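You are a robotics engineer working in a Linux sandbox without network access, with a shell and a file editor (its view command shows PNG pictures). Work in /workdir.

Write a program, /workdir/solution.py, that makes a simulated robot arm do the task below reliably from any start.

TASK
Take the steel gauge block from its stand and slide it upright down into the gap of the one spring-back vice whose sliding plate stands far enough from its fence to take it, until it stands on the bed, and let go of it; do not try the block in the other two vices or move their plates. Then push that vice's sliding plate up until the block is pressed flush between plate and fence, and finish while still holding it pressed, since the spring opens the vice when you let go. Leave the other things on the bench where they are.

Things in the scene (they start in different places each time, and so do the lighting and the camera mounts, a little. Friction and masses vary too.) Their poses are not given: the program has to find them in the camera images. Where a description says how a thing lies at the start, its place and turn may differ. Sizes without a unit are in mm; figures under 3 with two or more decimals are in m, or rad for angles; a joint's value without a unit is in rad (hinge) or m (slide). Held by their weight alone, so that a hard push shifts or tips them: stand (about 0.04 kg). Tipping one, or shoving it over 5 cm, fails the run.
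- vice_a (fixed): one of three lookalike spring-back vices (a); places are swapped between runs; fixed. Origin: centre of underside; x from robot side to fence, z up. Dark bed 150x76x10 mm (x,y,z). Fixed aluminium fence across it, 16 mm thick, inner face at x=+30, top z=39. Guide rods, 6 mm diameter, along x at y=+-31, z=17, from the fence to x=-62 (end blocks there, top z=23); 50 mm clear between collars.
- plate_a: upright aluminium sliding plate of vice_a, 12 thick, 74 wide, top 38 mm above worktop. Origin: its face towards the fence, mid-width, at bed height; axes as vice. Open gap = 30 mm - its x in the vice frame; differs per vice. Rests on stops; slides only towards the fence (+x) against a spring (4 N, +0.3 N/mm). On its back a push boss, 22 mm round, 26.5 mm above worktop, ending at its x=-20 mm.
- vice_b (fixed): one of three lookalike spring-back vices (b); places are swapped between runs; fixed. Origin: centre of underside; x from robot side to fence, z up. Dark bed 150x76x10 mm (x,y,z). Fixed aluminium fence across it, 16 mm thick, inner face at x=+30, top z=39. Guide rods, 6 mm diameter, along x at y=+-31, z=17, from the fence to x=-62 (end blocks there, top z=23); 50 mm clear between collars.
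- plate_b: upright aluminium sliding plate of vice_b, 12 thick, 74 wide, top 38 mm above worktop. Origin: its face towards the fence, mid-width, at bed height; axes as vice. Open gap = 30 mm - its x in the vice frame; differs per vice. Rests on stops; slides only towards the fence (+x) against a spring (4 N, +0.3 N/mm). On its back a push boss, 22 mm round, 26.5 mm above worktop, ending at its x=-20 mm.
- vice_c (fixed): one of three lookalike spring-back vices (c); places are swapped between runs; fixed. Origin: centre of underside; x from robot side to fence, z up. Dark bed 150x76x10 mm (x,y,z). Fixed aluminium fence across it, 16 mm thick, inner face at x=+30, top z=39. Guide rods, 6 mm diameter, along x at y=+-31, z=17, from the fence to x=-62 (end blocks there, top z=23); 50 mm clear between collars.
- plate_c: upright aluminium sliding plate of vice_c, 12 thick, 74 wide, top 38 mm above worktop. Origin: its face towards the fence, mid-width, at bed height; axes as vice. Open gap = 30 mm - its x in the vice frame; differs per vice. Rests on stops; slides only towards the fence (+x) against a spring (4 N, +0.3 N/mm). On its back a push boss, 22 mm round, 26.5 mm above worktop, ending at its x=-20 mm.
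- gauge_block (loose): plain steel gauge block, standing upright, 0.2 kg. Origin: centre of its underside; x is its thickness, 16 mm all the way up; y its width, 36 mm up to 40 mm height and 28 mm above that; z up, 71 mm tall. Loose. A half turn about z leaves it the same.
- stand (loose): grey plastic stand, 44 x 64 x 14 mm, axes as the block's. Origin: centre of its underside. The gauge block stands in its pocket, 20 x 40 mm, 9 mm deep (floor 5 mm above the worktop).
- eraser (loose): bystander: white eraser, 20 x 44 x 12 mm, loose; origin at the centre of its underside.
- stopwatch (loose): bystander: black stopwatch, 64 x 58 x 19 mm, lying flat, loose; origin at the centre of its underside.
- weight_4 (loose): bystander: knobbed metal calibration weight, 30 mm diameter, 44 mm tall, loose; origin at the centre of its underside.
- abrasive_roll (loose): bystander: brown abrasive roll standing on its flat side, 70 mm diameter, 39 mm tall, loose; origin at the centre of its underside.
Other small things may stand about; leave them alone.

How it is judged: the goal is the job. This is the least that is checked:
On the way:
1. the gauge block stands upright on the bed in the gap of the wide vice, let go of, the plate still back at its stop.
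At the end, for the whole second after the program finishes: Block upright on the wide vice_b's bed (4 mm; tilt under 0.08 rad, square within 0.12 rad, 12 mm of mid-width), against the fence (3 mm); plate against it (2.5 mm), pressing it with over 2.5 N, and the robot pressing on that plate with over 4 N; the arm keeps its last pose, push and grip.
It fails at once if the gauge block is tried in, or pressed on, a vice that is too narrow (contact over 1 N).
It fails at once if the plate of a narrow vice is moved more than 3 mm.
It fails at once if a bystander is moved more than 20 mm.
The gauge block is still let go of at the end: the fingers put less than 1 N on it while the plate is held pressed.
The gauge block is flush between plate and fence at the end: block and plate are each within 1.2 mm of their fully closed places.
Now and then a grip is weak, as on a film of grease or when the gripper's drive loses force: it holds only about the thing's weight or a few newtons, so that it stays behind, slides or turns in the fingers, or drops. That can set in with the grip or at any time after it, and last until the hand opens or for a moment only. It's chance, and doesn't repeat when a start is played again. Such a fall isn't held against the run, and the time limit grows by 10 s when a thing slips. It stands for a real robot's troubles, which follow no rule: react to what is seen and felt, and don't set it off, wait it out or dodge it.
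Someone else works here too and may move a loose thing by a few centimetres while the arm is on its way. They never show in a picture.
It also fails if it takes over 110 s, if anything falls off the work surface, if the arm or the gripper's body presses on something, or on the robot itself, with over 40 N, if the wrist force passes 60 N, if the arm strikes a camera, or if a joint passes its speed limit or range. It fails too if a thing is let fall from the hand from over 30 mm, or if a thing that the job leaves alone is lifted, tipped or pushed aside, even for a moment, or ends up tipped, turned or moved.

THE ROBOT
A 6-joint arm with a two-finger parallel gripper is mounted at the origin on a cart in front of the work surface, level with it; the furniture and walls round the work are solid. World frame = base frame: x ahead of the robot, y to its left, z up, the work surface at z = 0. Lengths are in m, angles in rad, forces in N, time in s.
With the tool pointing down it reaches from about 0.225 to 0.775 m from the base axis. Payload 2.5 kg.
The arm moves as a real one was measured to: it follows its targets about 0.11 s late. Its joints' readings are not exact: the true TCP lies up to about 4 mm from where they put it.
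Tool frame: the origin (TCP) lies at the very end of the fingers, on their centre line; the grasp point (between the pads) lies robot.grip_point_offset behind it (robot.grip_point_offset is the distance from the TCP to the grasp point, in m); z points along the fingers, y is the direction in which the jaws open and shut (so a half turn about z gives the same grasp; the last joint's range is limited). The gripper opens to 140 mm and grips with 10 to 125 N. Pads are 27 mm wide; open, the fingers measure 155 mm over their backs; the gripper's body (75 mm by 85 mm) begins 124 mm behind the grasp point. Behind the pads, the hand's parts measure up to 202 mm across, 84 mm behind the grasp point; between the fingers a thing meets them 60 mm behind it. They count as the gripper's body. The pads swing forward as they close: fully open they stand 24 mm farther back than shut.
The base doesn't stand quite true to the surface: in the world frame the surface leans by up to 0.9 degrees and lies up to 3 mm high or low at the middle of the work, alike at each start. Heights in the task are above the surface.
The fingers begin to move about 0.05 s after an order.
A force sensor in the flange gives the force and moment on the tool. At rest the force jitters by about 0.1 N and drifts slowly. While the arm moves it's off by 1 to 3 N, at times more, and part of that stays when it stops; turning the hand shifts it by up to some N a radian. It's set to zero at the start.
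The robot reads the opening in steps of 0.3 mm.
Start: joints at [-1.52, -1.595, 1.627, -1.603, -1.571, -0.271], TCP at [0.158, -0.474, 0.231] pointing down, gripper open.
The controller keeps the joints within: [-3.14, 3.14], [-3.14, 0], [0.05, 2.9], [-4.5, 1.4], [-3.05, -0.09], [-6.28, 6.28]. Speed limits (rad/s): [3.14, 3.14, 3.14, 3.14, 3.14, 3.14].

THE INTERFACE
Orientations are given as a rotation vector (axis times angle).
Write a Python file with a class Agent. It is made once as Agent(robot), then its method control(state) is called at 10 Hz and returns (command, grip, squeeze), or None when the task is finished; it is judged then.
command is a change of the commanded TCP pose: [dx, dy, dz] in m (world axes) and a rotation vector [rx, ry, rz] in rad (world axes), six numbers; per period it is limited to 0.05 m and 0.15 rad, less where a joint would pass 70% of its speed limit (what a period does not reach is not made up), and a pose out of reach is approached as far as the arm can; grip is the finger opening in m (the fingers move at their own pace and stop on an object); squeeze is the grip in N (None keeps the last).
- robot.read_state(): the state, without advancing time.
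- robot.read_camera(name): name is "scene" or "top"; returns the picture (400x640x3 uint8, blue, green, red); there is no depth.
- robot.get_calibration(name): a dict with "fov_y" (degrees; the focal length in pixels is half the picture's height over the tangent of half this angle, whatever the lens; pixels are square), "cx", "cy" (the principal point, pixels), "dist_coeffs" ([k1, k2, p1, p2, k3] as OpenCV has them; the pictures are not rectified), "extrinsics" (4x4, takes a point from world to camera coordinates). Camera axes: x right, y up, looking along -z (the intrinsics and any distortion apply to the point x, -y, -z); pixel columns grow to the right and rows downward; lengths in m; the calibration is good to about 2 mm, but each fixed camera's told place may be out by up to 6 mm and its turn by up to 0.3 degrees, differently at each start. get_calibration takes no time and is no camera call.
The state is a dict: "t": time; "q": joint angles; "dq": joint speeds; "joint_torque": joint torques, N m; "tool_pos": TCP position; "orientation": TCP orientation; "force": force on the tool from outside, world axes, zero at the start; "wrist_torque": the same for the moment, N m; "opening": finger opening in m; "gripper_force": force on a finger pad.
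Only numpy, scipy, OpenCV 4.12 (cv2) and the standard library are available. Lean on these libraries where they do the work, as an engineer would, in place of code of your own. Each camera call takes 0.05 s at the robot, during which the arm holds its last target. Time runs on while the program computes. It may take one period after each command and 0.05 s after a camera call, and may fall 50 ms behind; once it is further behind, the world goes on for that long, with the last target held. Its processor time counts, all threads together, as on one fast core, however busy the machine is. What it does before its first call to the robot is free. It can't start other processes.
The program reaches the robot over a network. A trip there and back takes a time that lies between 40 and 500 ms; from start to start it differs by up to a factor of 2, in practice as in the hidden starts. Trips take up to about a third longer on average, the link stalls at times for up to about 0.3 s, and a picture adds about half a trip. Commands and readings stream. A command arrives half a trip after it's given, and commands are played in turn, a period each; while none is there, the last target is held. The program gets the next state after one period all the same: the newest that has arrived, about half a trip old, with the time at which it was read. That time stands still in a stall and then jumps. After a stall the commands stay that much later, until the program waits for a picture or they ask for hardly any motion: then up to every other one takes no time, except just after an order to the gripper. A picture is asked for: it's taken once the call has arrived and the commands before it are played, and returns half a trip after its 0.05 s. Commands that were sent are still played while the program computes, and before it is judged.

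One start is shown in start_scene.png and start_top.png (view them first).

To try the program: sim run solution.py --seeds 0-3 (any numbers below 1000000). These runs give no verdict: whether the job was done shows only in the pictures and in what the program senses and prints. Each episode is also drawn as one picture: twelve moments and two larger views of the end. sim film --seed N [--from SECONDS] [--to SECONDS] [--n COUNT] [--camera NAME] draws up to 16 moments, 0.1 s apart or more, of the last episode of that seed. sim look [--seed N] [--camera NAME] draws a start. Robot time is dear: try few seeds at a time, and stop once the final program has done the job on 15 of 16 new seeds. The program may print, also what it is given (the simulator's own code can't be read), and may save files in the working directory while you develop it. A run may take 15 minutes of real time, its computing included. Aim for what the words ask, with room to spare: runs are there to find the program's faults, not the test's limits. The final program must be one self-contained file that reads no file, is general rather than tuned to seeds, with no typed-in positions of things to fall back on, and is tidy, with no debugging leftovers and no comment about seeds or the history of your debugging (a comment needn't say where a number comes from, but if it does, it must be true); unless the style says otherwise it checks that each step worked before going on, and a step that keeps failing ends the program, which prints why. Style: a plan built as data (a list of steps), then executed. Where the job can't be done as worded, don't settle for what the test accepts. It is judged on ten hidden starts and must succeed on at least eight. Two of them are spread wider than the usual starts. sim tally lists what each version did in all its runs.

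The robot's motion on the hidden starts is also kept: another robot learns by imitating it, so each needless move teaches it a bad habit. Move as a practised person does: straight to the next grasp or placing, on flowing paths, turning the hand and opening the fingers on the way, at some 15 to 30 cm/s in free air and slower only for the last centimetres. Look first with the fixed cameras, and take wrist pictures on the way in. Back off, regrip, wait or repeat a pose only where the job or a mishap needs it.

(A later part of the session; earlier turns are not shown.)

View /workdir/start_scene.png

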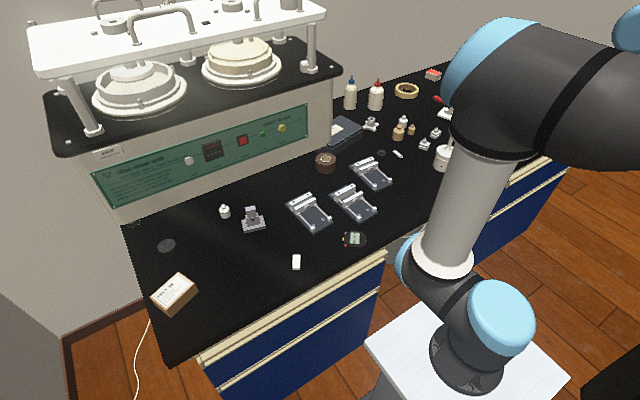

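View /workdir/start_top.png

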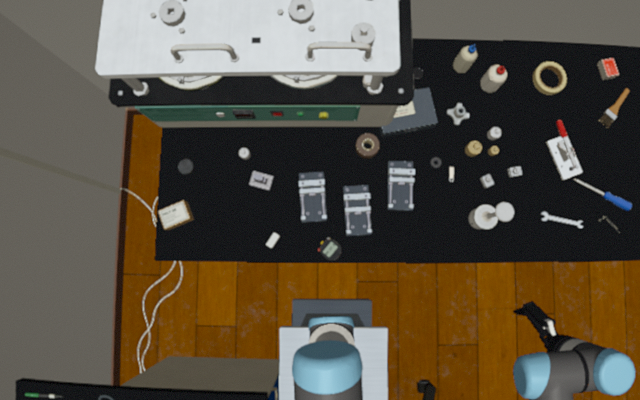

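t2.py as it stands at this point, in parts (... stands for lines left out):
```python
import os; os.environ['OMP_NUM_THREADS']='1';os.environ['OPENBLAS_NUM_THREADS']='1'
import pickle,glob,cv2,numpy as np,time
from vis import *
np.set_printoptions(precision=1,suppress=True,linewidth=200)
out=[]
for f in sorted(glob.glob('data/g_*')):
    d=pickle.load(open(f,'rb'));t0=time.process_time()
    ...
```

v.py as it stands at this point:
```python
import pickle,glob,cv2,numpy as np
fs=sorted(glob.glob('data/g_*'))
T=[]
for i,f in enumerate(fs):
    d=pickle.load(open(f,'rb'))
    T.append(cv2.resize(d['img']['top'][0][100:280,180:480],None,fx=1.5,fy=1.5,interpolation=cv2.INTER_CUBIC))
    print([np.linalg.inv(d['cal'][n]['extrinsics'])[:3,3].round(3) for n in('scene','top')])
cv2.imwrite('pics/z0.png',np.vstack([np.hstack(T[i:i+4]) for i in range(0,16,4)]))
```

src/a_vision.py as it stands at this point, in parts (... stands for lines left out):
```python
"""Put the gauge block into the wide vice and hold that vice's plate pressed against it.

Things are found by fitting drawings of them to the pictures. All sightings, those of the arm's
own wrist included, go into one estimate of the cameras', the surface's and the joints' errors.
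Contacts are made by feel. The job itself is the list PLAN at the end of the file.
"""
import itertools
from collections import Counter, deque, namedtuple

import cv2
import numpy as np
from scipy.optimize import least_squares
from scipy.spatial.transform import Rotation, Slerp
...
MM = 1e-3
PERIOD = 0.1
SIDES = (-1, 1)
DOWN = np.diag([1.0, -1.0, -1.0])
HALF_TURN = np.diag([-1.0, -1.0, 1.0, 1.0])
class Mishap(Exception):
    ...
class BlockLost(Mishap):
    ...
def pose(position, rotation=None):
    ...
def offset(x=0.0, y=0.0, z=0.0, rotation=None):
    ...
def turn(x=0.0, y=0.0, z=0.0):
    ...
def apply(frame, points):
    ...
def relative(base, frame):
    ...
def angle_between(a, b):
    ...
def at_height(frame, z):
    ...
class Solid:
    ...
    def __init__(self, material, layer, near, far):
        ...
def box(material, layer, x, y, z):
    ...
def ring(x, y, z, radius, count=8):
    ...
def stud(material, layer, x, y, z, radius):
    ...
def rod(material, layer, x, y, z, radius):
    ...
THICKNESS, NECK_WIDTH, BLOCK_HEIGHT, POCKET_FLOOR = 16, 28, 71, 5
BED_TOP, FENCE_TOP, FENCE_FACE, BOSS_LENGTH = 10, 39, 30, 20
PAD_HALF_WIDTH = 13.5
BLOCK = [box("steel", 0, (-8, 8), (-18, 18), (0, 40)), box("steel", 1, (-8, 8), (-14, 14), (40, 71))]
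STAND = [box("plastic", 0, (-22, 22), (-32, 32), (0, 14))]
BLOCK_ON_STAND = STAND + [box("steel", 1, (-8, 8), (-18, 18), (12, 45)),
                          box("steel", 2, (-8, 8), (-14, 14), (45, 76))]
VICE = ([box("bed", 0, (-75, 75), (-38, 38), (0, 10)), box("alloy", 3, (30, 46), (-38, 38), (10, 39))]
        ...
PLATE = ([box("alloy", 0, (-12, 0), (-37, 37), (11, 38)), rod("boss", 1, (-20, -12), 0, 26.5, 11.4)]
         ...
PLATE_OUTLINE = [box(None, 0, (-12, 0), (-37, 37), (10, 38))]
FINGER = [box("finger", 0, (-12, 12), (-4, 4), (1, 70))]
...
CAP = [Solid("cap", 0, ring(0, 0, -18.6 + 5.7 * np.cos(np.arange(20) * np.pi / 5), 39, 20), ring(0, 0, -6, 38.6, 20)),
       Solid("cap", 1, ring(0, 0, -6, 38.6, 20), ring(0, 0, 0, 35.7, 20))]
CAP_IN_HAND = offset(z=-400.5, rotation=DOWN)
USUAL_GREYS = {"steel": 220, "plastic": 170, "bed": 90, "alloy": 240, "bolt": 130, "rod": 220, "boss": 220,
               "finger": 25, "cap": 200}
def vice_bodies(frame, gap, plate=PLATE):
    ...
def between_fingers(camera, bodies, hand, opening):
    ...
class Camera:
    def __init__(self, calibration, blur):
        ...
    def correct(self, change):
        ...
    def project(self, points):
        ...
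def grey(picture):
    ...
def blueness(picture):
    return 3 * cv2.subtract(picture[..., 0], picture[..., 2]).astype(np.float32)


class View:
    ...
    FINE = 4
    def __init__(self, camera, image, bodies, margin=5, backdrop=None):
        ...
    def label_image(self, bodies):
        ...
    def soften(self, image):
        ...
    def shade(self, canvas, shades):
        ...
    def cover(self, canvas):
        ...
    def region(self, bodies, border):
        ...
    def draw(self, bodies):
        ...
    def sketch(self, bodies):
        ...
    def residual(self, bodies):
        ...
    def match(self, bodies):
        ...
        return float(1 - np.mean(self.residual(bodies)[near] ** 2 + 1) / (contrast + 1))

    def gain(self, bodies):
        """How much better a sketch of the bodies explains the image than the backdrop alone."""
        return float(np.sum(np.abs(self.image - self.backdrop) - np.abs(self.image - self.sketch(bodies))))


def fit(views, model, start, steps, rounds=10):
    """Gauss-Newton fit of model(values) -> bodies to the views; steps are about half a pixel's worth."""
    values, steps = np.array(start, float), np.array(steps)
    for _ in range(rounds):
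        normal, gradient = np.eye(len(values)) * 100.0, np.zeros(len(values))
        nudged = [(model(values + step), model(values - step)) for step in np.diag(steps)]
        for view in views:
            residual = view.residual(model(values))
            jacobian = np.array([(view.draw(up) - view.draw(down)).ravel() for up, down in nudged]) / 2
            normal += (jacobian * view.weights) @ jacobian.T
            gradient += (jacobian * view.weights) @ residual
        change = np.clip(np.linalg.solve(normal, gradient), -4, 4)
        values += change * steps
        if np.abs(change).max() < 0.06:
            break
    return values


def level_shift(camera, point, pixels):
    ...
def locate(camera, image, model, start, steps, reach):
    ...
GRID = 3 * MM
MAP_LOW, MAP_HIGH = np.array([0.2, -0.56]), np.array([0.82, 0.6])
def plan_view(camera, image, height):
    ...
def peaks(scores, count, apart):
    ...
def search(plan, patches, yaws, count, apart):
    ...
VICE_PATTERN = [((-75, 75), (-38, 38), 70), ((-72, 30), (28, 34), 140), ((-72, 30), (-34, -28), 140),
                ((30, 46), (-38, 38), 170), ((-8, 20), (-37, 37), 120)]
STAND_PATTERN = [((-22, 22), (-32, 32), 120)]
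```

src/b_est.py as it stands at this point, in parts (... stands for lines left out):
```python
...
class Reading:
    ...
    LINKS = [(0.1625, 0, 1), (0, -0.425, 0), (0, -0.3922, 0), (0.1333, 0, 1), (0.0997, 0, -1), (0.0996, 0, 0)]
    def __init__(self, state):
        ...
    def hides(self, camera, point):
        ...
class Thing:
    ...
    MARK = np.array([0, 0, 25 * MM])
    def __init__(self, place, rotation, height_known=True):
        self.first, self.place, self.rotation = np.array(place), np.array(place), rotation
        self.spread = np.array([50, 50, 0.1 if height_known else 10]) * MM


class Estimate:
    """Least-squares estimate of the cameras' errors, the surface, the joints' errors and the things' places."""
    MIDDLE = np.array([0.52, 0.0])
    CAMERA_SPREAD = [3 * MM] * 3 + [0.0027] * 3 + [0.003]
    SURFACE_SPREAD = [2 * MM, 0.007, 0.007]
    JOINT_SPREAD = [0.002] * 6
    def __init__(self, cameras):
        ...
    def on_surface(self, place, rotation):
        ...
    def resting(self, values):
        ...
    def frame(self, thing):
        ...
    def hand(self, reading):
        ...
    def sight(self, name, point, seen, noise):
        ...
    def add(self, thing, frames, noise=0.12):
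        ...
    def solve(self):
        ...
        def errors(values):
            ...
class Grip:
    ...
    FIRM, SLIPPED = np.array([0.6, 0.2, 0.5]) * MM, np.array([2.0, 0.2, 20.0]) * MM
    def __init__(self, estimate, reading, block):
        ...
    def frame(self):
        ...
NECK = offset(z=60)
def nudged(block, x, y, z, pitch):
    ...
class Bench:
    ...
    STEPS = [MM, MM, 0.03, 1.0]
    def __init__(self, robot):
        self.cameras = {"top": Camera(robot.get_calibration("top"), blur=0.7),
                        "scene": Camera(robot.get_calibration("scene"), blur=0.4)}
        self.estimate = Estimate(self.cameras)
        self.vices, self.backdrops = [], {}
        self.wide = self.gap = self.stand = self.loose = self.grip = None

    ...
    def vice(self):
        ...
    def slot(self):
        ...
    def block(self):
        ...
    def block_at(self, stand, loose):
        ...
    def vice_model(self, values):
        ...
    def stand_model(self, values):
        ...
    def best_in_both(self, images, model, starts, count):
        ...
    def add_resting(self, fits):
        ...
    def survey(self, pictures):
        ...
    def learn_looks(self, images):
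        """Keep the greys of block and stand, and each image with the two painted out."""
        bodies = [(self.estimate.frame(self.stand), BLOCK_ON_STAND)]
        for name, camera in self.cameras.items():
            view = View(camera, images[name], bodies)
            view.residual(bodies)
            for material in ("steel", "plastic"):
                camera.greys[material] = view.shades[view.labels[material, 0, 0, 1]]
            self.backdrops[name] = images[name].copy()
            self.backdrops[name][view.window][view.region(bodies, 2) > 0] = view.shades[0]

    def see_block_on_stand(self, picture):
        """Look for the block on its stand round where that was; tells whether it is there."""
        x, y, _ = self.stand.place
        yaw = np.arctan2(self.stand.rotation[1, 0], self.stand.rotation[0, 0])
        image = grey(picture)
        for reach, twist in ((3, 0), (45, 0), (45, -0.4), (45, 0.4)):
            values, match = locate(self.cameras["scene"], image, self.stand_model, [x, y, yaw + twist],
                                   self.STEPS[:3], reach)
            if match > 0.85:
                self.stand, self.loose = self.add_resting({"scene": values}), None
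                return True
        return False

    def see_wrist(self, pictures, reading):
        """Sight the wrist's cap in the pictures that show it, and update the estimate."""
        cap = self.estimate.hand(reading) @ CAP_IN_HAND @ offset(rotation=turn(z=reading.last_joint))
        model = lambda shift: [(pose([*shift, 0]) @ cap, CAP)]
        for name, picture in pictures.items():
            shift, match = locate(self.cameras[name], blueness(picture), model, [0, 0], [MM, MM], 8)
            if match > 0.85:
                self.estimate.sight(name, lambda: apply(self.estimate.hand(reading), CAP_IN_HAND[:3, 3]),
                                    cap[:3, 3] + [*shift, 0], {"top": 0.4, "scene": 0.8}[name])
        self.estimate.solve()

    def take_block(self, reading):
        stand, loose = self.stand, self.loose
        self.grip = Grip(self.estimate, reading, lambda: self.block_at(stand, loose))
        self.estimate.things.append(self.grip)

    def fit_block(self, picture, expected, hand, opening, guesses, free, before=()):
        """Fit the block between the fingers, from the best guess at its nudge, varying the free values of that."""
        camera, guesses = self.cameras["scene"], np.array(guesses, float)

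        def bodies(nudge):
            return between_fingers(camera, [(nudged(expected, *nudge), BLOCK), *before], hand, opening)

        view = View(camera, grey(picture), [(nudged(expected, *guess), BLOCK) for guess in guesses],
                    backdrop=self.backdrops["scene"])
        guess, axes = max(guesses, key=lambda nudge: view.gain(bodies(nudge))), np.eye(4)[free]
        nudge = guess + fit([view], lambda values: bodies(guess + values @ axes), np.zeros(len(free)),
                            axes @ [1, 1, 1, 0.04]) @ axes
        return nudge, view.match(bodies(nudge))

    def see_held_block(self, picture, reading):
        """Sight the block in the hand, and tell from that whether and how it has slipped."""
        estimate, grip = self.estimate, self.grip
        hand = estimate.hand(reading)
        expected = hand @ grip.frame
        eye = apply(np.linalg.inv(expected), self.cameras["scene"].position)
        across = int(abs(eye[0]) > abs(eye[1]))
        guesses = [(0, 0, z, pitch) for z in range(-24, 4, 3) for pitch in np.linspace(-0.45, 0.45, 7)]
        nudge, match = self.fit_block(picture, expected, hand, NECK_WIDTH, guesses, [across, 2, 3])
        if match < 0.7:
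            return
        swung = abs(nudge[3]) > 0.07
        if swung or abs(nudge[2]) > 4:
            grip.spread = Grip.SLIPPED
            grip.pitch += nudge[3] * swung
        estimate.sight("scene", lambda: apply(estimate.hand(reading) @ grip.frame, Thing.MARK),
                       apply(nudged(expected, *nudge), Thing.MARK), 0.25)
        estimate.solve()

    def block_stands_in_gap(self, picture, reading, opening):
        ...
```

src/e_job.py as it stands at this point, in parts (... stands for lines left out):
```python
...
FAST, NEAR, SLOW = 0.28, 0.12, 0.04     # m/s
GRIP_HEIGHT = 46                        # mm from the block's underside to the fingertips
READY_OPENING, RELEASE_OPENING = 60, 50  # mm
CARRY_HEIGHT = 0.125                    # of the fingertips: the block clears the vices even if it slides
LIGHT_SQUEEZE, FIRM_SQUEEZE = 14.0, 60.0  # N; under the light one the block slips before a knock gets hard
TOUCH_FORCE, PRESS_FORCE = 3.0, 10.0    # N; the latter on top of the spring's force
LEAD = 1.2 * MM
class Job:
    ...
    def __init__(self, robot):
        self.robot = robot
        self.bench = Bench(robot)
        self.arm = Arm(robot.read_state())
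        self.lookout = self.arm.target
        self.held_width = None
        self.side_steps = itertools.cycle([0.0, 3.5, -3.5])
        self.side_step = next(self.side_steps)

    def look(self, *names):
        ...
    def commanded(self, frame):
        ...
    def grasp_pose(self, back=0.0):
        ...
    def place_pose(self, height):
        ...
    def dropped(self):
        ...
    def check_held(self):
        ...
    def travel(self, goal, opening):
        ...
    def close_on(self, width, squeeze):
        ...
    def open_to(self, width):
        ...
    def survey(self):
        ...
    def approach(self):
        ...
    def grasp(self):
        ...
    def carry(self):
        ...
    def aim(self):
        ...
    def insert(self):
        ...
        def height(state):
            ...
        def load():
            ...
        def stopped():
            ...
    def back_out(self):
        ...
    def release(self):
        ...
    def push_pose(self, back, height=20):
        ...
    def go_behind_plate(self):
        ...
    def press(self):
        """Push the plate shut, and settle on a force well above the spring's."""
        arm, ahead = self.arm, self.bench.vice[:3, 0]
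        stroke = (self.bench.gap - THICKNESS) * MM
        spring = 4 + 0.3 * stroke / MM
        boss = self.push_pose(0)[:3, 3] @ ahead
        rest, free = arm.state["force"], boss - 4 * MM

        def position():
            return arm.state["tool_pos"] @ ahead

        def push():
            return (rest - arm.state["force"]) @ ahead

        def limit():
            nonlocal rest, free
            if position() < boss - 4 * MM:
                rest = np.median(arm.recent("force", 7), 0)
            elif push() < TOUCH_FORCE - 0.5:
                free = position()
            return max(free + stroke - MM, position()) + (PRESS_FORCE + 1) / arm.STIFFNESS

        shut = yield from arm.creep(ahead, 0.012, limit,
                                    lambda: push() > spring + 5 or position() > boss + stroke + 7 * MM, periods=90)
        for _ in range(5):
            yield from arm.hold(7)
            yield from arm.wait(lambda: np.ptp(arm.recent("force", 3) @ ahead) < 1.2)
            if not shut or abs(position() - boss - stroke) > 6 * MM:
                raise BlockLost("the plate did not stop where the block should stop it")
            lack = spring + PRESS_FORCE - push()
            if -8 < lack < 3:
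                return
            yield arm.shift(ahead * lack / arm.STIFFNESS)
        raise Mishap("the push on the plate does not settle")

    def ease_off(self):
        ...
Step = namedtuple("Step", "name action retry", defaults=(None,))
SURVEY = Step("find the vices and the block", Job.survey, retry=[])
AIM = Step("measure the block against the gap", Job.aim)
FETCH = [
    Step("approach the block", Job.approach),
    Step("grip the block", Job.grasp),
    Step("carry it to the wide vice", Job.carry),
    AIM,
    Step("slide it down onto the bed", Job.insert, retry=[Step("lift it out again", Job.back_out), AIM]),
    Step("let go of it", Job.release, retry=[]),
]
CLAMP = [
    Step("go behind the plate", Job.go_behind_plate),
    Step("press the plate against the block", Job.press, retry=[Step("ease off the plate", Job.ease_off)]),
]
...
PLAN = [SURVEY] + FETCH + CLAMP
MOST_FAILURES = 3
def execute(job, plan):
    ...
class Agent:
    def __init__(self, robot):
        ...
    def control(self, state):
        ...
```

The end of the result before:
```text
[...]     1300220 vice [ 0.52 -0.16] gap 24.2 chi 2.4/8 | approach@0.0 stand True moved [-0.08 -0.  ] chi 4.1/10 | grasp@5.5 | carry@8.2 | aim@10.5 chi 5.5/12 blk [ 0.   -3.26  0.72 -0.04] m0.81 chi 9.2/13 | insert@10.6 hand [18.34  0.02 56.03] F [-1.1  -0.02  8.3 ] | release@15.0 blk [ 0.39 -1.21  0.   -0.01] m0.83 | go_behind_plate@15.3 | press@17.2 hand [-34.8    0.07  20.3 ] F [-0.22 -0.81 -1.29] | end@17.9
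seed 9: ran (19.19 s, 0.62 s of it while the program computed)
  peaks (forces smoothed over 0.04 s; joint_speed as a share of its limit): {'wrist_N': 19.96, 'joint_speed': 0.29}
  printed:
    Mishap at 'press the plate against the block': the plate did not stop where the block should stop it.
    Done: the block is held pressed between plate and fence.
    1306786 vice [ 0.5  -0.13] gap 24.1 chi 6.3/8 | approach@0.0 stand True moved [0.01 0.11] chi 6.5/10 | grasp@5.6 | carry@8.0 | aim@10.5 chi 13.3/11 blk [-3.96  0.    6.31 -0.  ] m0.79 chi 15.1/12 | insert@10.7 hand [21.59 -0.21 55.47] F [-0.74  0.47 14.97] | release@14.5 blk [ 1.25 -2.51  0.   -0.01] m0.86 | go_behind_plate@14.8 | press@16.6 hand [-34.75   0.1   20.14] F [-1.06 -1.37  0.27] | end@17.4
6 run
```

```bash
cd /workdir; cat src/*.py > lib.py; cat > rp.py <<'E'
import os; os.environ['OPENBLAS_NUM_THREADS']='1'
import pickle,glob,sys,lib
from lib import *
np.set_printoptions(precision=2,suppress=True,linewidth=200)
class R:
    def __init__(s,d):s.d=d
    def get_calibration(s,n):return s.d['cal'][n]
shots=[];m0=View.match
def m(s,b):
    r=m0(s,b);im=np.hstack([cv2.resize(a,(190,200),interpolation=0) for a in(s.image,s.draw(b))]).clip(0,255).astype('u1')
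    cv2.putText(im,'%.2f'%r,(195,20),0,.6,255,2);shots.append(im);return r
View.match=m
rows=[]
if __name__=='__main__':
  for f in sorted(glob.glob('data/r_*'),key=os.path.getmtime)[-7:]:
    d=pickle.load(open(f,'rb'));P=d['pics']
    if len(P)<6:
        for n,st,T,c in d['log'][-22:]:print(n,'%.2f'%st['t'],st['tool_pos']*1000,st['force'],st['opening'],st['gripper_force'])
        continue
    B=Bench(R(d));B.survey({n:p for n,p,_ in P[:2]});B.see_block_on_stand(P[2][1]);shots.clear();B.see_wrist({'scene':P[2][1]},Reading(P[2][2]))
    B.take_block(Reading([l for l in d['log'] if l[0]=='carry'][0][1]));rd=Reading(P[4][2])
    e=lambda:relative(B.slot,B.estimate.hand(rd)@B.grip.frame)[:3,3]*1000
    print(f,e(),end=' ');B.see_wrist({n:p for n,p,_ in P[3:5]},rd);print(e(),end=' ');B.see_held_block(P[4][1],rd);print(e(),B.estimate.joint_errors*1000,B.estimate.surface*1000,(P[3][2]['tool_pos']-P[4][2]['tool_pos'])*1000)
    B.block_stands_in_gap(P[5][1],Reading(P[5][2]),50);rows.append(np.hstack(shots))
  cv2.imwrite('pics/z0.png',np.vstack(rows))
E
python3 rp.py; sim film --seed 6 --from 8 --to 10 --n 8 --camera scene
```

View /workdir/pics/z0.png

```text
grasp 7.25 [397.09 364.93  84.46] [-4.17 -0.89  0.01] 0.060003 0.0
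grasp 7.28 [397.14 364.91  81.85] [-3.6  -1.62  0.89] 0.060003 0.0
grasp 7.42 [397.22 364.93  70.81] [-3.59 -0.12  0.72] 0.060003 0.0
grasp 7.55 [397.2  364.97  61.27] [-4.   -1.67 -0.05] 0.060003 0.0
grasp 7.63 [397.07 364.91  56.41] [-3.62 -1.25  0.16] 0.060003 0.0
grasp 7.72 [397.07 364.91  54.05] [-3.85 -0.77  0.85] 0.060003 0.0
grasp 7.81 [397.14 364.95  53.46] [-3.85 -0.67  0.45] 0.052206 0.0
grasp 7.94 [397.28 365.04  53.52] [-3.52 -1.06  1.91] 0.02712 15.999288260936737
carry 8.05 [397.28 365.03  53.52] [-4.06 -0.92  1.97] 0.02712 16.0161030292511
carry 8.14 [397.27 364.99  53.5 ] [-4.34 -1.37  1.68] 0.02712 16.012472212314606
carry 8.25 [397.25 364.98  53.46] [-3.86 -0.92  0.82] 0.027459 8.53678822517395
carry 8.30 [397.24 364.98  53.45] [-4.03 -1.03  0.91] 0.027459 8.148566633462906
carry 8.44 [397.24 364.98  53.45] [-3.87 -0.78  1.17] 0.027459 8.072466999292374
carry 8.54 [397.24 364.98  53.45] [-3.71 -1.24  0.92] 0.027459 8.069942593574524
carry 8.57 [397.24 364.98  53.46] [-3.91 -0.82  0.7 ] 0.027459 8.070511221885681
carry 8.67 [397.09 364.93  54.39] [-4.22 -0.72 -0.82] 0.027459 7.816823869943619
carry 8.82 [396.97 364.88  63.25] [-4.83 -1.18 -1.22] 0.027459 6.4085036516189575
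carry 8.93 [397.09 364.85  77.51] [-4.77 -0.86 -1.02] 0.021018 0.0
carry 8.97 [397.25 364.85  86.36] [-3.97 -0.2  -0.75] 0.002373 0.0
carry 9.13 [401.35 359.58 112.79] [-5.29 -0.64  1.02] 0.0 0.0
carry 9.24 [409.63 347.51 121.82] [-4.62 -1.94  0.57] 0.0 0.0
end 9.34 [421.55 329.84 123.51] [-3.39 -0.5  -0.81] 0.0 0.0
data/r_1309982.pkl [-0.16  0.02 55.82] [-0.51 -0.14 55.86] [ 0.31  0.78 57.12] [ 1.03 -1.08  0.07 -0.52  1.24 -0.  ] [-0.1 -2.1  1. ] [0. 0. 0.]
data/r_1278848.pkl [-0.16  0.48 55.72] [-2.25  5.48 56.31] [-2.23  4.1  59.65] [ 1.68 -1.75  0.72 -0.62 -0.84  0.01] [-0.65 -3.52  5.09] [-0.   -0.01  0.  ]
data/r_1290782.pkl [-0.1   0.38 55.73] [-0.51  3.1  55.18] [-0.12  2.85 56.22] [ 0.49 -1.05  0.43 -0.27  0.24  0.  ] [-1.21 -1.8   8.19] [0. 0. 0.]
data/r_1300220.pkl [-0.14  0.1  55.82] [ 0.33  0.92 55.87] [-0.18 -0.22 57.96] [ 0.18 -0.58 -0.31 -0.73 -0.39 -0.  ] [ 0.41 -1.76  7.14] [0. 0. 0.]
data/r_1306786.pkl [-0.1   0.15 55.83] [ 0.35  4.81 54.68] [-2.52  4.   59.83] [ 0.49 -0.91  0.17 -0.5  -0.96 -0.01] [-1.11  1.97  2.02] [-0.01 -0.   -0.01]
picture: /workdir/pics/part_0_6.png
```

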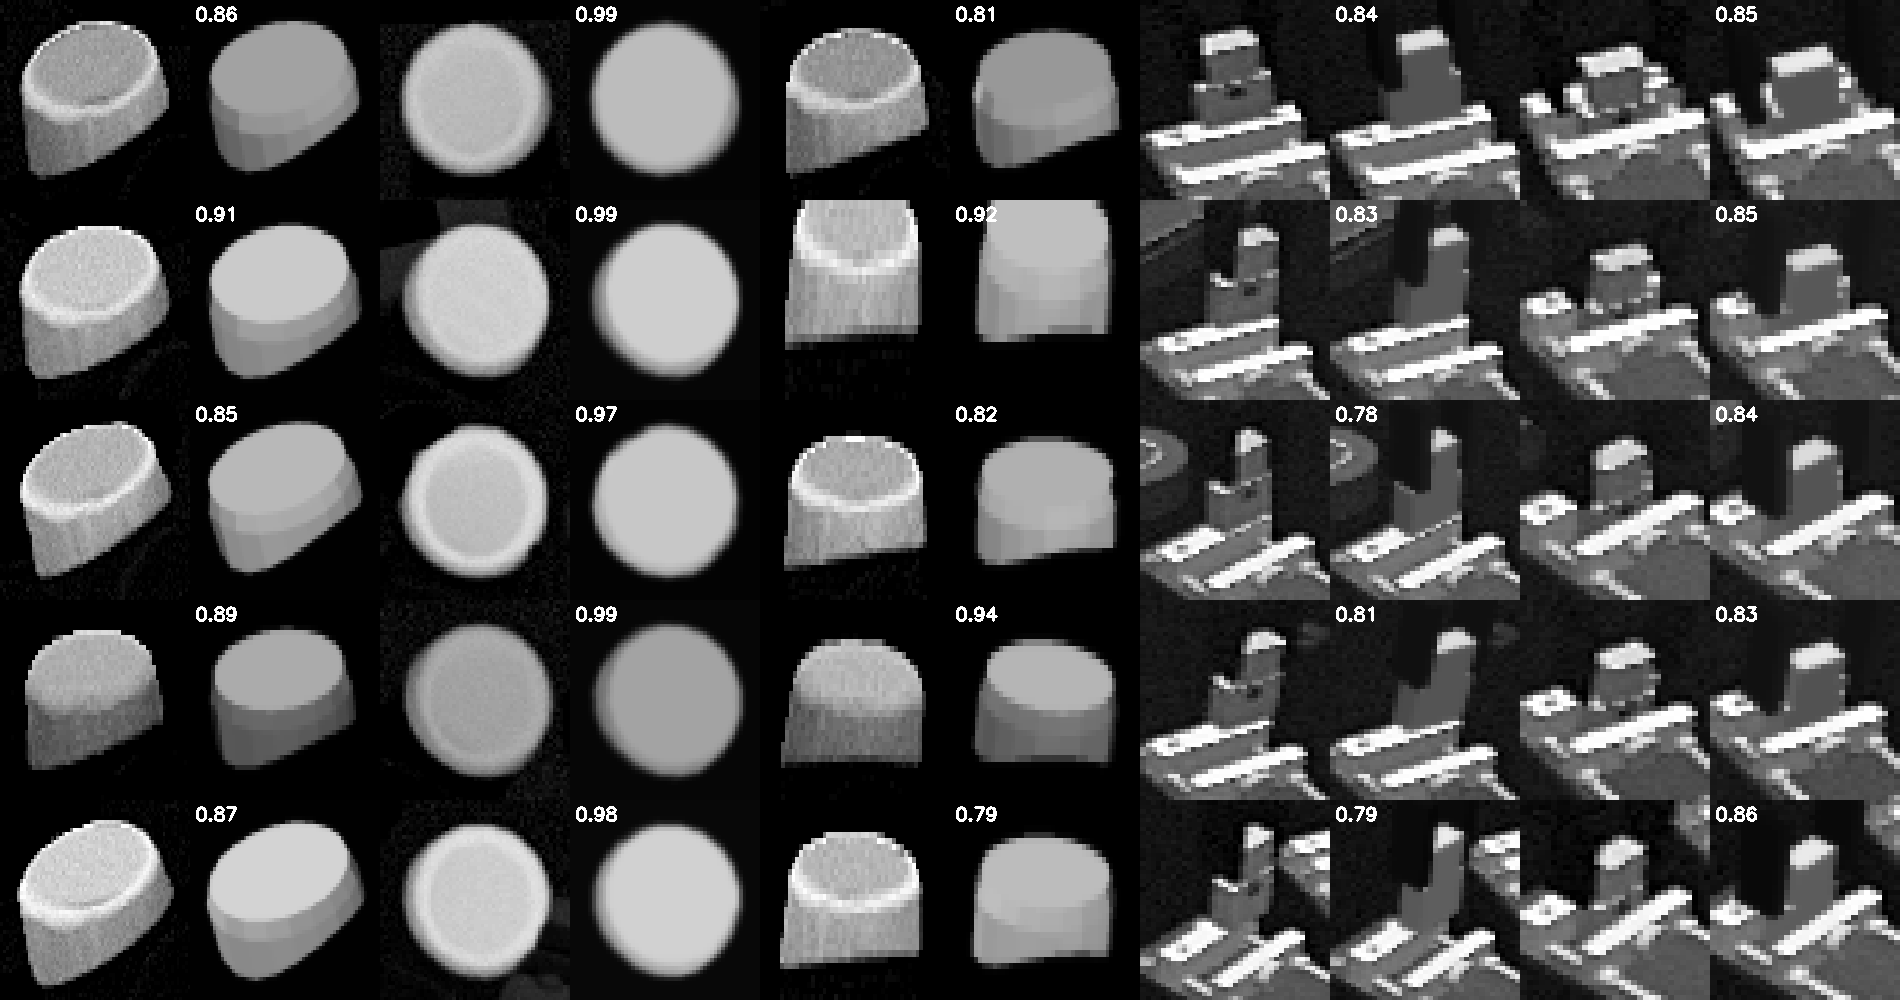

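```bash
cd /workdir; cat > src/c_rec.py <<'E'
    def doubt_grip(self):
        self.take_block_anew = None
E
cat > src/c_rec.py <<'E'
    def find_block(self, pictures):
        """Find the block however it lies, from what has changed since the first pictures."""
        images = {name: grey(picture) for name, picture in pictures.items()}
        backdrops = self.backdrops_with_stand(images)
        change = np.abs(cv2.GaussianBlur(images["top"] - backdrops["top"], (0, 0), 0.8))
        change = cv2.GaussianBlur(np.clip(plan_view(self.cameras["top"], change, 20 * MM), 8, 40), (0, 0), 5)
        found = []
        for cell in peaks(change, 4, 0.04):
            if change[cell] > 12:
                spot = np.r_[MAP_LOW + GRID * np.array(cell), 20 * MM]
                found += self.fit_loose_block(images, backdrops, spot)
        if not found or max(found, key=lambda item: item[0])[1] < 0.6:
            raise Mishap("the block is nowhere to be seen")
        frame = max(found, key=lambda item: item[0])[2]
        local = relative(self.estimate.resting([*frame[:2, 3], 0]), frame)
        if local[0, 0] < 0:
            local = local @ HALF_TURN
        thing = Thing([*frame[:2, 3], local[2, 3]], local[:3, :3], height_known=False)
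        self.loose = self.estimate.add(thing, {name: frame for name in images}, noise=0.4)
        self.obstacles = self.height_map(images["top"])

    def backdrops_with_stand(self, images):
        """The backdrops with the empty stand drawn in where it is now."""
        values, match = locate(self.cameras["top"], images["top"], lambda v: [(self.estimate.resting(v), STAND)],
                               self.stand.values, self.STEPS[:3], 3)
        if match > 0.8:
            self.stand = self.add_resting({"top": values})
        bodies = [(self.estimate.frame(self.stand), STAND)]
        backdrops = {name: backdrop.copy() for name, backdrop in self.backdrops.items()}
        for name, backdrop in backdrops.items():
            view = View(self.cameras[name], images[name], bodies, backdrop=backdrop)
            backdrop[view.window] = view.sketch(bodies)
        return backdrops

    def fit_loose_block(self, images, backdrops, spot):
        """Try every way the block can lie near a spot; returns (gain, match, frame) for the likeliest."""
        eye = self.cameras["top"].position
        room = [(pose(spot), [box(None, 0, (-50, 50), (-50, 50), (-20, 60))])]
        views = [View(camera, images[name], room, 2, backdrops[name]) for name, camera in self.cameras.items()]

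        def gain(frame, views=views):
            return sum(view.gain([(frame, BLOCK)]) for view in views)

        results = []
        for lie, half_height, yaws in LIES:
            guesses = []
            for yaw in np.radians(yaws):
                frame = pose(spot, turn(z=yaw) @ lie) @ offset(z=-BLOCK_HEIGHT / 2)
                shift = level_shift(views[0].camera, spot, views[0].best_shift([(frame, BLOCK)], 7))
                guesses.append(pose([*shift, 0]) @ frame)
            guesses = sorted(guesses, key=lambda frame: -gain(frame, views[:1]))[:5]
            rises = (np.arange(0, 41, 5) + half_height) * MM - spot[2]
            along_ray = [pose((eye - spot) * rise / (eye - spot)[2]) for rise in rises]
            guesses = [max((lift @ frame for lift in along_ray), key=gain) for frame in guesses]
            for guess in sorted(guesses, key=lambda frame: -gain(frame))[:2]:
                results.append((gain(guess), guess))
        fitted = []
        for _, guess in sorted(results, key=lambda item: -item[0])[:5]:
            middle = guess @ offset(z=BLOCK_HEIGHT / 2)

            def model(values):
                return [(middle @ offset(*values[:3], turn(*values[3:])) @ offset(z=-BLOCK_HEIGHT / 2), BLOCK)]

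            close = [View(view.camera, images[name], [(guess, BLOCK)], 5, backdrops[name])
                     for name, view in zip(self.cameras, views)]
            bodies = model(fit(close, model, np.zeros(6), [1.2] * 3 + [0.05] * 3, rounds=20))
            fitted.append((gain(bodies[0][0]), np.mean([view.match(bodies) for view in close]), bodies[0][0]))
        return fitted

    def height_map(self, top_image):
        """Heights of all but the block. Whatever is not plain bench and not known counts as 45 mm tall."""
        camera = self.cameras["top"]
        known = [body for thing, gap in self.vices for body in vice_bodies(self.estimate.frame(thing), gap)]
        known.append((self.estimate.frame(self.stand), STAND))
        strange = np.float32(cv2.blur(top_image, (3, 3)) > self.bench_grey + 22)
        for body in known + [(self.block, BLOCK)]:
            view = View(camera, strange, [body])
            strange[view.window] *= 1 - view.region([body], 3)
        heights = 45 * MM * np.float32(plan_view(camera, strange, 20 * MM) > 0.5)
        solids = [apply(frame, solid.points) for frame, solids in known for solid in solids]
        x, y = np.indices(heights.shape) * GRID + (MAP_LOW - Estimate.MIDDLE)[:, None, None]
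        floor = np.tensordot(self.estimate.surface, [np.ones_like(x), x, y], 1)
        heights += floor
        for points in sorted(solids, key=lambda points: points[:, 2].max()):
            cells = np.int32(np.round((points[:, :2] - MAP_LOW) / GRID))[:, ::-1]
            cv2.fillConvexPoly(heights, cv2.convexHull(cells.copy()), float(points[:, 2].max()))
        return HeightMap(heights, floor)


# The ways in which the block can lie: rotation, height of its middle in mm, and the yaws that differ.
LIES = [(np.eye(3), 35.5, range(0, 180, 20)), (DOWN, 35.5, range(0, 180, 20)),
        (turn(y=np.pi / 2), 8, range(0, 360, 15)), (turn(x=np.pi / 2), 18, range(0, 360, 15))]


# ---------------------------------------------------------------- standing a fallen block up

class HeightMap:
    WRIST_DISTANCE = 0.343
    WRIST_MOST_X, WRIST_RADII, WRIST_LEAST_Z, WRIST_MOST_Y = 0.67, (0.32, 0.74), 0.17, 0.48

    def __init__(self, heights, floor):
        self.heights = heights
        self.room = GRID * cv2.distanceTransform(np.uint8(heights < floor + 2 * MM), cv2.DIST_L2, 5)

    def free_spots(self, near, count):
        """Roomy spots on the bench, the nearer ones preferred."""
        x, y = np.indices(self.room.shape) * GRID + MAP_LOW[:, None, None]
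        worth = np.minimum(self.room, 0.06) - 0.05 * np.hypot(x - near[0], y - near[1])
        worth -= (x > self.WRIST_MOST_X - 0.07) | (np.hypot(x, y) > self.WRIST_RADII[1] - 0.05)
        return [MAP_LOW + GRID * np.array(cell) for cell in peaks(worth, count, 0.08) if self.room[cell] > 0.04]

    def clearance(self, hand, openings):
        """Least height of the hand's parts over what is below them; -1 if the wrist would leave its workspace."""
        x, y, z = apply(hand, [0, 0, -self.WRIST_DISTANCE])
        if not (x < self.WRIST_MOST_X and abs(y) < self.WRIST_MOST_Y and z > self.WRIST_LEAST_Z
                and self.WRIST_RADII[0] < np.hypot(x, y) < self.WRIST_RADII[1]):
            return -1.0
        across = [side * (opening / 2 + out) for side in SIDES for opening in openings for out in (2, 9)]
        fingers = itertools.product((-13.5, -7, 0, 7, 13.5), across, (0, -10, -25, -45, -65))
        body = itertools.product((-25, 0, 25), range(-70, 71, 20), (-90, -120, -150))
        points = apply(hand, np.array([*fingers, *body]) * MM)
        cells = np.clip(np.int32(np.round((points[:, :2] - MAP_LOW) / GRID)), 0, np.array(self.heights.shape) - 1)
        return np.min(points[:, 2] - self.heights[tuple(cells.T)])


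Transfer = namedtuple("Transfer", "pick put width opening block")


def grasps():
    """Ways to hold the block: the hand's frame in the block's, and the width between the pads."""
    for quarter, (height, width), degrees, depth in itertools.product(
            range(4), ((57, 28), (30, 36), (18, 36)), range(-180, 180, 10), (0, 4, 10)):
        slant = turn(y=np.radians(degrees)) @ DOWN
        hand = offset(z=height, rotation=turn(z=quarter * np.pi / 2) @ slant) @ offset(z=depth - 4)
        pad = apply(hand, np.array([(x, 0, z) for x in (-13.5, 13.5) for z in (0, -25)]) * MM)
        if width == 36 or quarter % 2 or pad[:, 2].min() > 43 * MM:
            yield hand, THICKNESS if quarter % 2 else width, depth


def plan_transfer(bench):
    """Choose a pick and a put that leave the block upright on the bench, or else lying handier for that."""
    block, obstacles = bench.block, bench.obstacles
    level = pose([0, 0, 0], DOWN)
    picks = []
    for grasp, width, depth in grasps():
        hand = block @ grasp
        if hand[2, 2] < -0.6 and angle_between(hand, level) <= angle_between(hand @ HALF_TURN, level):
            for opening in (width + 22, width + 12):
                if obstacles.clearance(hand, (width, opening)) > 2 * MM:
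                    picks.append((grasp, width, opening, np.arccos(-hand[2, 2]) ** 2 - 0.03 * depth))
                    break
    spots = obstacles.free_spots(block[:2, 3], 3)
    upright = [bench.estimate.resting([*spot, yaw]) for spot in spots for yaw in np.radians(range(0, 360, 30))]
    flat = [bench.estimate.resting([*spot, yaw]) @ offset(35, 0, 8, turn(y=-np.pi / 2)) @ flip
            for spot in spots for yaw in (-1.2, 0, 1.2) for flip in (np.eye(4), HALF_TURN)]
    on_edge = [goal @ offset(rotation=turn(z=np.pi / 2)) for goal in flat]
    for goals in (upright, flat + [offset(z=10) @ goal for goal in on_edge]):
        options = []
        for (grasp, width, opening, cost), goal in itertools.product(picks, goals):
            pick, put = block @ grasp, goal @ grasp
            if put[2, 2] < -0.3 and angle_between(put, level) < 2.0 and angle_between(pick, put) < 2.6:
                cost += np.arccos(min(-put[2, 2], 1)) ** 2 + 0.3 * angle_between(pick, put)
                cost += np.linalg.norm(put[:3, 3] - pick[:3, 3])
                options.append((cost, Transfer(pick, put, width, opening, goal)))
        for _, transfer in sorted(options, key=lambda item: item[0]):
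            if obstacles.clearance(transfer.put, (transfer.width, transfer.opening)) > 1.5 * MM:
                return transfer
    raise Mishap("the block lies where the fingers cannot safely take it")

E
python3 - <<'E'
def sub(p,*pairs):
    p='/workdir/src/'+p;s=open(p).read()
    for a,b in pairs:
        assert a in s,a
        s=s.replace(a,b)
    open(p,'w').write(s)
sub('a_vision.py',("return 3 * cv2.subtract(picture[..., 0], picture[..., 2]).astype(np.float32)","return 4 * np.minimum(cv2.subtract(picture[..., 0], picture[..., 2]), 42).astype(np.float32)"),
('''

def fit(views''','''
    def best_shift(self, bodies, reach):
        """The shift of the bodies' sketch, in whole pixels, with the highest gain."""
        sketch = self.sketch(bodies)
        rows, columns = np.nonzero(self.region(bodies, 0))
        shifts = np.array(list(itertools.product(range(-reach, reach + 1), repeat=2)))
        at = (np.clip(rows + shifts[:, 1:], 0, self.image.shape[0] - 1),
              np.clip(columns + shifts[:, :1], 0, self.image.shape[1] - 1))
        gains = np.abs(self.image - self.backdrop)[at] - np.abs(self.image[at] - sketch[rows, columns])
        return shifts[gains.sum(1).argmax()]


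def fit(views'''))
sub('b_est.py',('''0.1 if height_known else 10]) * MM
''','''0.1 if height_known else 10]) * MM

    @property
    def values(self):
        """x, y and yaw."""
        return np.r_[self.place[:2], np.arctan2(self.rotation[1, 0], self.rotation[0, 0])]
'''),('''        x, y, _ = self.stand.place
        yaw = np.arctan2(self.stand.rotation[1, 0], self.stand.rotation[0, 0])
''',''),("[x, y, yaw + twist]","self.stand.values + [0, 0, twist]"),
("self.loose = self.grip = None","self.loose = self.grip = self.bench_grey = self.obstacles = None"),
('''> 0] = view.shades[0]
''','''> 0] = view.shades[0]
            if name == "top":
                self.bench_grey = view.shades[0]
'''),
('''            if match > 0.85:
                self.estimate.sight''','''            if match > 0.8:
                self.estimate.sight'''),
('''    def fit_block(''','''    def doubt_grip(self):
        """The block may have been pushed along the pads: free it from its earlier sightings."""
        self.grip = copy.copy(self.grip)
        self.grip.spread = Grip.SLIPPED
        self.estimate.things.append(self.grip)

    def fit_block('''),("or abs(nudge[2]) > 4:","or nudge[2] < -4:"))
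sub('a_vision.py',("import itertools","import copy\nimport itertools"))
sub('e_job.py',('''        rest, free = arm.state["force"], boss - 4 * MM

        def position():
            return arm.state["tool_pos"] @ ahead
''','''        rest, free, behind = arm.state["force"], boss - 4 * MM, arm.target[:3, 3]

        def position():
            arrived = arm.state["tool_pos"][2] < behind[2] + 10 * MM
            return (arm.state["tool_pos"] if arrived else behind) @ ahead
'''),("#RECOVERY\n",'''    def glance(self):
        """Open the hand and see whether the block has stayed on its stand or dropped into the gap."""
        arm, bench = self.arm, self.bench
        if arm.target[2, 3] < 0.04 and self.at_vice():
            yield from arm.move([Via(self.push_pose(7), SLOW, 0.004), Via(self.push_pose(7, 110), NEAR)])
            return SEARCH
        yield from self.open_to(RELEASE_OPENING)
        pictures, reading = self.look("scene")
        if self.at_vice() and bench.block_stands_in_gap(pictures["scene"], reading, RELEASE_OPENING):
            return CLAMP
        return FETCH + CLAMP if bench.see_block_on_stand(pictures["scene"]) else SEARCH

    def at_vice(self):
        x, y, _ = relative(self.bench.vice, self.arm.target)[:3, 3] / MM
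        return abs(x) < 45 and abs(y) < 15

    def withdraw(self):
        """Take the arm out of the cameras' way."""
        here = self.arm.target
        lift = at_height(here, max(here[2, 3], CARRY_HEIGHT) + 0.01)
        yield from self.arm.move([Via(lift, FAST, 0.03), Via(self.lookout, FAST)])

    def find_block(self):
        """Find the block, and go on in the way that its lie asks for."""
        bench = self.bench
        pictures, _ = self.look("top", "scene")
        yield from ()
        if bench.see_block_on_stand(pictures["scene"]):
            return FETCH + CLAMP
        bench.find_block(pictures)
        in_slot = relative(bench.slot, bench.block)
        if in_slot[2, 2] > np.cos(0.12) and np.all(np.abs(in_slot[:3, 3]) < np.array([7, 11, 5]) * MM):
            return [COME_BACK] + CLAMP
        grasp = bench.block @ offset(z=GRIP_HEIGHT, rotation=DOWN)
        if bench.block[2, 2] > np.cos(0.55) and bench.obstacles.clearance(grasp, (NECK_WIDTH, READY_OPENING)) > 0:
            return FETCH + CLAMP
        return STAND_UP

    def come_back(self):
        yield from self.arm.move([Via(self.push_pose(-14, 115), FAST)])

    def pick_up(self):
        """Take the fallen block with the hand slanted, so that it can be set down upright."""
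        arm = self.arm
        self.transfer = transfer = plan_transfer(self.bench)
        before = transfer.pick @ offset(z=-45)
        over = at_height(before, max(before[2, 3] + 0.02, CARRY_HEIGHT))
        yield from arm.move(self.travel(self.commanded(over), transfer.opening * MM)
                            + [Via(self.commanded(before), NEAR)])
        yield from self.touch_down(self.commanded(transfer.pick), margin=4, beyond=0)
        yield from self.close_on(transfer.width, FIRM_SQUEEZE)

    def touch_down(self, goal, margin, beyond):
        """Go to within a margin of the goal, then feel the way down, at most so many mm beyond it."""
        arm, down = self.arm, np.array([0, 0, -1.0])
        start, end = offset(z=margin) @ goal, goal[2, 3] - beyond * MM
        yield from arm.wait(lambda: np.linalg.norm(arm.state["tool_pos"] - arm.target[:3, 3]) < 5 * MM)
        rest = np.median(arm.recent("force", 3), 0)

        def touched():
            return np.linalg.norm(arm.state["force"] - rest) > 2 * TOUCH_FORCE

        if (yield from arm.move([Via(start, SLOW)], stop=touched)):
            yield from arm.creep(down, 0.004, lambda: min(LEAD - min(start[2, 3], arm.state["tool_pos"][2]), -end),
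                                 lambda: touched() or arm.target[2, 3] < end + 1e-5, periods=80)
        if touched():
            yield arm.shift(arm.state["tool_pos"] - arm.target[:3, 3] - 0.5 * MM * down)

    def put_down(self):
        arm, transfer = self.arm, self.transfer
        put = self.commanded(transfer.put)
        vias = [Via(at_height(arm.target, CARRY_HEIGHT), NEAR, 0.02), Via(at_height(put, CARRY_HEIGHT), FAST, 0.02),
                Via(offset(z=20) @ put, NEAR)]
        yield from arm.move(vias, stop=self.dropped)
        self.check_held()
        arm.squeeze = LIGHT_SQUEEZE if transfer.block[2, 2] > 0.9 else FIRM_SQUEEZE
        yield from self.touch_down(self.commanded(transfer.put), margin=5, beyond=6)
        self.check_held()
        yield from self.open_to(transfer.opening)
        yield from arm.move([Via(arm.target @ offset(z=-45), NEAR)])

'''),("#STEPS\n",'''RECOVER = [Step("glance for the block", Job.glance)]
SEARCH = [Step("clear the view", Job.withdraw), Step("find the block", Job.find_block, retry=[])]
STAND_UP = [Step("pick up the fallen block", Job.pick_up), Step("set it down", Job.put_down)] + SEARCH
COME_BACK = Step("come back to the wide vice", Job.come_back)
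'''),("self.held_width = None","self.held_width = self.transfer = None"))
E
cat src/*.py dev.py > e.py; sim run e.py --seeds 10-21 | grep -v drawn | sed 's/peaks.*limit)://'
```

```text
seed 10: ran (25.85 s, 0.63 s of it while the program computed)
   {'wrist_N': 19.66, 'joint_speed': 0.27}
  printed:
    Done: the block is held pressed between plate and fence.
    1319541 vice [ 0.51 -0.04] gap 24.1 chi 1.0/8 | approach@0.0 stand True moved [0.1  0.14] chi 1.1/10 | grasp@5.5 | carry@8.2 | aim@10.3 chi 4.8/12 blk [-0.41  0.    1.39 -0.02] m0.80 chi 5.6/13 | insert@10.5 hand [14.28 -0.07 57.62] F [-0.94  0.96  7.62] | release@15.4 blk [-0.68 -0.26  0.    0.01] m0.84 | go_behind_plate@15.8 | press@17.6 hand [-23.32   0.02  19.93] F [-17.53   1.65  13.11] | end@24.0
seed 11: ran (74.5 s, 2.08 s of it while the program computed)
   {'wrist_N': 15.02, 'joint_speed': 0.31}
  printed:
    Mishap at 'press the plate against the block': the plate did not stop where the block should stop it.
    Mishap at 'carry it to the wide vice': the block has slipped from the fingers.
    Mishap at 'press the plate against the block': the plate did not stop where the block should stop it.
    Giving up at 'press the plate against the block': the plate did not stop where the block should stop it.
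    1275206 vice [ 0.45 -0.3 ] gap 24.1 chi 1.1/7 | approach@0.0 stand True moved [-0.02 -0.02] chi 5.8/9 | grasp@5.3 | carry@7.5 | aim@10.6 chi 11.8/11 blk [-1.64  0.    5.76  0.  ] m0.78 chi 15.9/12 | insert@10.8 hand [16.4  -0.08 57.89] F [-2.11  1.34 11.34] | release@14.1 blk [ 2.75 -3.26  0.   -0.  ] m0.81 | go_behind_plate@14.4 | press@16.0 hand [-20.84   0.03  19.92] F [-10.78   1.67   6.3 ] | glance@25.7 | withdraw@27.0 stand False moved [-0.04 -0.06] | approach@28.8 chi 15.9/15 | grasp@32.7 | carry@34.9 | glance@35.6 blk [ 3.96 -6.5   0.    0.01] m0.95 | go_behind_plate@36.0 | press@38.0 hand [-20.83   0.05  19.95] F [-9.91  0.77  6.05] | glance@47.8 | withdraw@49.0 stand False moved [0.62 0.64] | approach@50.8 chi 15.9/18 | grasp@54.6 | carry@56.8 | aim@57.5 chi 16.6/19 blk [-0.88  0.    0.22  0.03] m0.86 chi 17.8/20 | insert@57.8 hand [18.93  0.   58.76] F [-0.84  2.   11.89] | release@61.2 blk [-0.61 -0.07  0.   -0.01] m0.79 | go_behind_plate@61.5 | press@63.1 hand [-20.95   0.04  19.91] F [-9.52  2.57  7.07] | end@72.8
seed 12: ran (21.66 s, 0.65 s of it while the program computed)
   {'wrist_N': 20.13, 'joint_speed': 0.28}
  printed:
    Done: the block is held pressed between plate and fence.
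    1313384 vice [0.55 0.03] gap 24.0 chi 1.8/8 | approach@0.0 stand True moved [-0.02 -0.06] chi 3.9/10 | grasp@5.4 | carry@7.6 | aim@9.6 chi 7.4/12 blk [ 0.    0.29  1.84 -0.04] m0.83 chi 10.0/13 | insert@9.8 hand [14.41 -0.05 55.5 ] F [-1.53 -0.42  7.63] | release@14.6 blk [-2.51  0.62  0.    0.01] m0.79 | go_behind_plate@14.9 | press@16.5 hand [-24.4    0.06  19.89] F [-15.37  -0.41  12.9 ] | end@19.9
seed 13: stopped at 35.59 s: the force at the wrist passed 60 N (35.59 s, 1.48 s of it while the program computed)
   {'wrist_N': 60.13, 'joint_speed': 0.35}
  printed:
    Mishap at 'press the plate against the block': the plate did not stop where the block should stop it.
    Mishap at 'slide it down onto the bed': the block caught on the rim of the gap.
seed 14: stopped at 67.76 s: the force at the wrist passed 60 N (67.76 s, 2.38 s of it while the program computed)
   {'wrist_N': 60.22, 'joint_speed': 0.26}
  printed:
    Mishap at 'press the plate against the block': the plate did not stop where the block should stop it.
    Mishap at 'press the plate against the block': the plate did not stop where the block should stop it.
    Mishap at 'slide it down onto the bed': the block caught on the rim of the gap.
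seed 15: ran (29.1 s, 0.57 s of it while the program computed)
   {'wrist_N': 17.79, 'joint_speed': 0.3}
  printed:
    Done: the block is held pressed between plate and fence.
    1279903 vice [ 0.56 -0.25] gap 23.8 chi 4.6/8 | approach@0.0 stand True moved [0.01 0.04] chi 7.9/10 | grasp@5.5 | carry@8.2 | aim@10.9 chi 11.7/11 blk [ 0.   -1.49  2.51 -0.03] m0.83 chi 13.9/12 | insert@11.1 hand [17.31 -0.02 57.5 ] F [-0.83  0.56  5.72] | release@15.2 blk [ 0.91 -2.06  0.   -0.02] m0.82 | go_behind_plate@15.6 | press@17.4 hand [-21.83   0.02  19.95] F [-14.24   3.45  10.54] | end@27.2
seed 16: ran (53.22 s, 2.27 s of it while the program computed)
   {'wrist_N': 49.75, 'joint_speed': 0.45}
  printed:
    Mishap at 'press the plate against the block': the plate did not stop where the block should stop it.
    Mishap at 'slide it down onto the bed': the block caught on the rim of the gap.
    Done: the block is held pressed between plate and fence.
    1316272 vice [ 0.62 -0.  ] gap 23.9 chi 8.0/8 | approach@0.0 stand True moved [0.1  0.21] chi 10.4/10 | grasp@5.4 | carry@7.5 | aim@9.7 chi 14.8/12 blk [ 0.   -1.75  0.71 -0.03] m0.76 chi 16.5/13 | insert@9.9 hand [14.23 -0.   58.8 ] F [-0.96 -0.31  9.11] | release@13.3 blk [ 0.11 -1.49  0.   -0.02] m0.85 | go_behind_plate@13.6 | press@15.2 hand [-23.69   0.04  19.95] F [-10.47   0.71   6.62] | glance@24.9 | withdraw@26.2 stand False moved [0.09 0.22] | approach@29.1 chi 16.7/17 | grasp@34.5 | carry@36.6 | aim@37.5 chi 17.7/19 blk [ 0.   -1.15 -2.86  0.13] m0.84 chi 18.0/20 | insert@37.7 hand [22.35  0.31 82.93] F [ 5.37  5.73 27.75] | back_out@40.3 | aim@40.8 chi 20.2/22 blk [0.   1.42 9.94 0.23] m0.83 chi 21.6/23 | insert@41.0 hand [27.19  0.05 51.65] F [-27.32   4.76  33.82] | release@44.4 blk [-0.01 -1.51  0.   -0.04] m0.83 | go_behind_plate@44.6 | press@46.5 hand [-23.82   0.02  19.96] F [-16.     0.51  10.  ] | end@51.5
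seed 17: ran (25.57 s, 0.65 s of it while the program computed)
   {'wrist_N': 17.87, 'joint_speed': 0.3}
  printed:
    Done: the block is held pressed between plate and fence.
    1290802 vice [ 0.52 -0.21] gap 24.0 chi 3.2/8 | approach@0.0 stand True moved [ 0.01 -0.05] chi 4.2/10 | grasp@5.2 | carry@7.7 | aim@10.3 chi 12.3/12 blk [-1.68  0.    4.46 -0.02] m0.77 chi 15.4/13 | insert@10.5 hand [15.69  0.03 57.35] F [-1.03  0.74  4.68] | release@14.4 blk [ 0.37 -1.96  0.   -0.02] m0.78 | go_behind_plate@14.7 | press@16.4 hand [-22.85   0.01  19.97] F [-15.15   2.76  10.08] | end@23.8
seed 18: stopped at 41.59 s: the force at the wrist passed 60 N (41.59 s, 1.93 s of it while the program computed)
   {'wrist_N': 61.6, 'joint_speed': 0.32}
  printed:
    Mishap at 'press the plate against the block': the plate did not stop where the block should stop it.
    Mishap at 'slide it down onto the bed': the block caught on the rim of the gap.
seed 19: stopped at 43.96 s: the force at the wrist passed 60 N (43.96 s, 2.31 s of it while the program computed)
   {'wrist_N': 60.48, 'joint_speed': 0.42}
  printed:
    Mishap at 'press the plate against the block': the plate did not stop where the block should stop it.
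    Mishap at 'slide it down onto the bed': the block caught on the rim of the gap.
seed 20: ran (27.72 s, 0.78 s of it while the program computed)
   {'wrist_N': 2.7, 'joint_speed': 0.25}
  printed:
    Mishap at 'approach the block': the block is no longer seen on its stand.
    Mishap at 'approach the block': the block is no longer seen on its stand.
    Giving up at 'approach the block': the block is no longer seen on its stand.
    1317592 vice [ 0.5  -0.24] gap 24.3 chi 2.1/8 | approach@0.0 stand False moved [0. 0.] | glance@5.1 stand False moved [0. 0.] | withdraw@6.2 stand True moved [0.11 0.13] | approach@10.3 stand False moved [0.11 0.13] | glance@15.2 stand False moved [0.11 0.13] | withdraw@16.3 stand True moved [0.1  0.14] | approach@20.4 stand False moved [0.1  0.14] | end@25.2
seed 21: ran (88.83 s, 2.34 s of it while the program computed)
   {'wrist_N': 12.94, 'joint_speed': 0.27}
  printed:
    Mishap at 'press the plate against the block': the plate did not stop where the block should stop it.
    Mishap at 'press the plate against the block': the plate did not stop where the block should stop it.
    Giving up at 'press the plate against the block': the plate did not stop where the block should stop it.
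    1313838 vice [0.64 0.05] gap 24.1 chi 4.3/8 | approach@0.0 stand True moved [0.02 0.  ] chi 4.9/10 | grasp@5.5 | carry@8.2 | aim@10.1 chi 6.7/12 blk [ 0.    1.92  2.37 -0.04] m0.85 chi 11.0/13 | insert@10.4 hand [14.82 -0.13 56.15] F [-0.12 -0.8   4.54] | release@15.3 blk [-0.59 -0.11  0.    0.  ] m0.87 | go_behind_plate@15.6 | press@17.3 hand [-22.11  -0.06  20.01] F [-11.27  -1.86   7.83] | glance@27.0 | withdraw@28.2 stand False moved [ 0.12 -0.04] | approach@31.4 chi 11.1/17 | grasp@36.8 | carry@39.4 | aim@40.2 chi 11.2/19 blk [ 0.    1.18 -0.84  0.03] m0.89 chi 12.3/20 | insert@40.3 hand [17.61 -0.12 59.09] F [-0.65 -0.05  5.31] | release@45.0 blk [-3.3   1.49  0.   -0.01] m0.87 | go_behind_plate@45.2 | press@47.1 hand [-22.18  -0.08  20.01] F [-11.49  -1.57   6.85] | glance@56.8 | withdraw@58.1 stand False moved [0.85 1.83] | approach@61.2 chi 12.3/24 | grasp@66.7 | carry@69.2 | aim@70.1 chi 15.2/26 blk [ 0.    1.37 -2.01  0.1 ] m0.85 chi 16.3/27 | insert@70.3 hand [17.15 -0.1  59.97] F [-0.58  0.38  5.18] | release@75.2 blk [-2.3   1.71  0.   -0.01] m0.86 | go_behind_plate@75.5 | press@77.3 hand [-22.66  -0.1   19.97] F [-11.91  -0.62   6.74] | end@87.0
12 run
```

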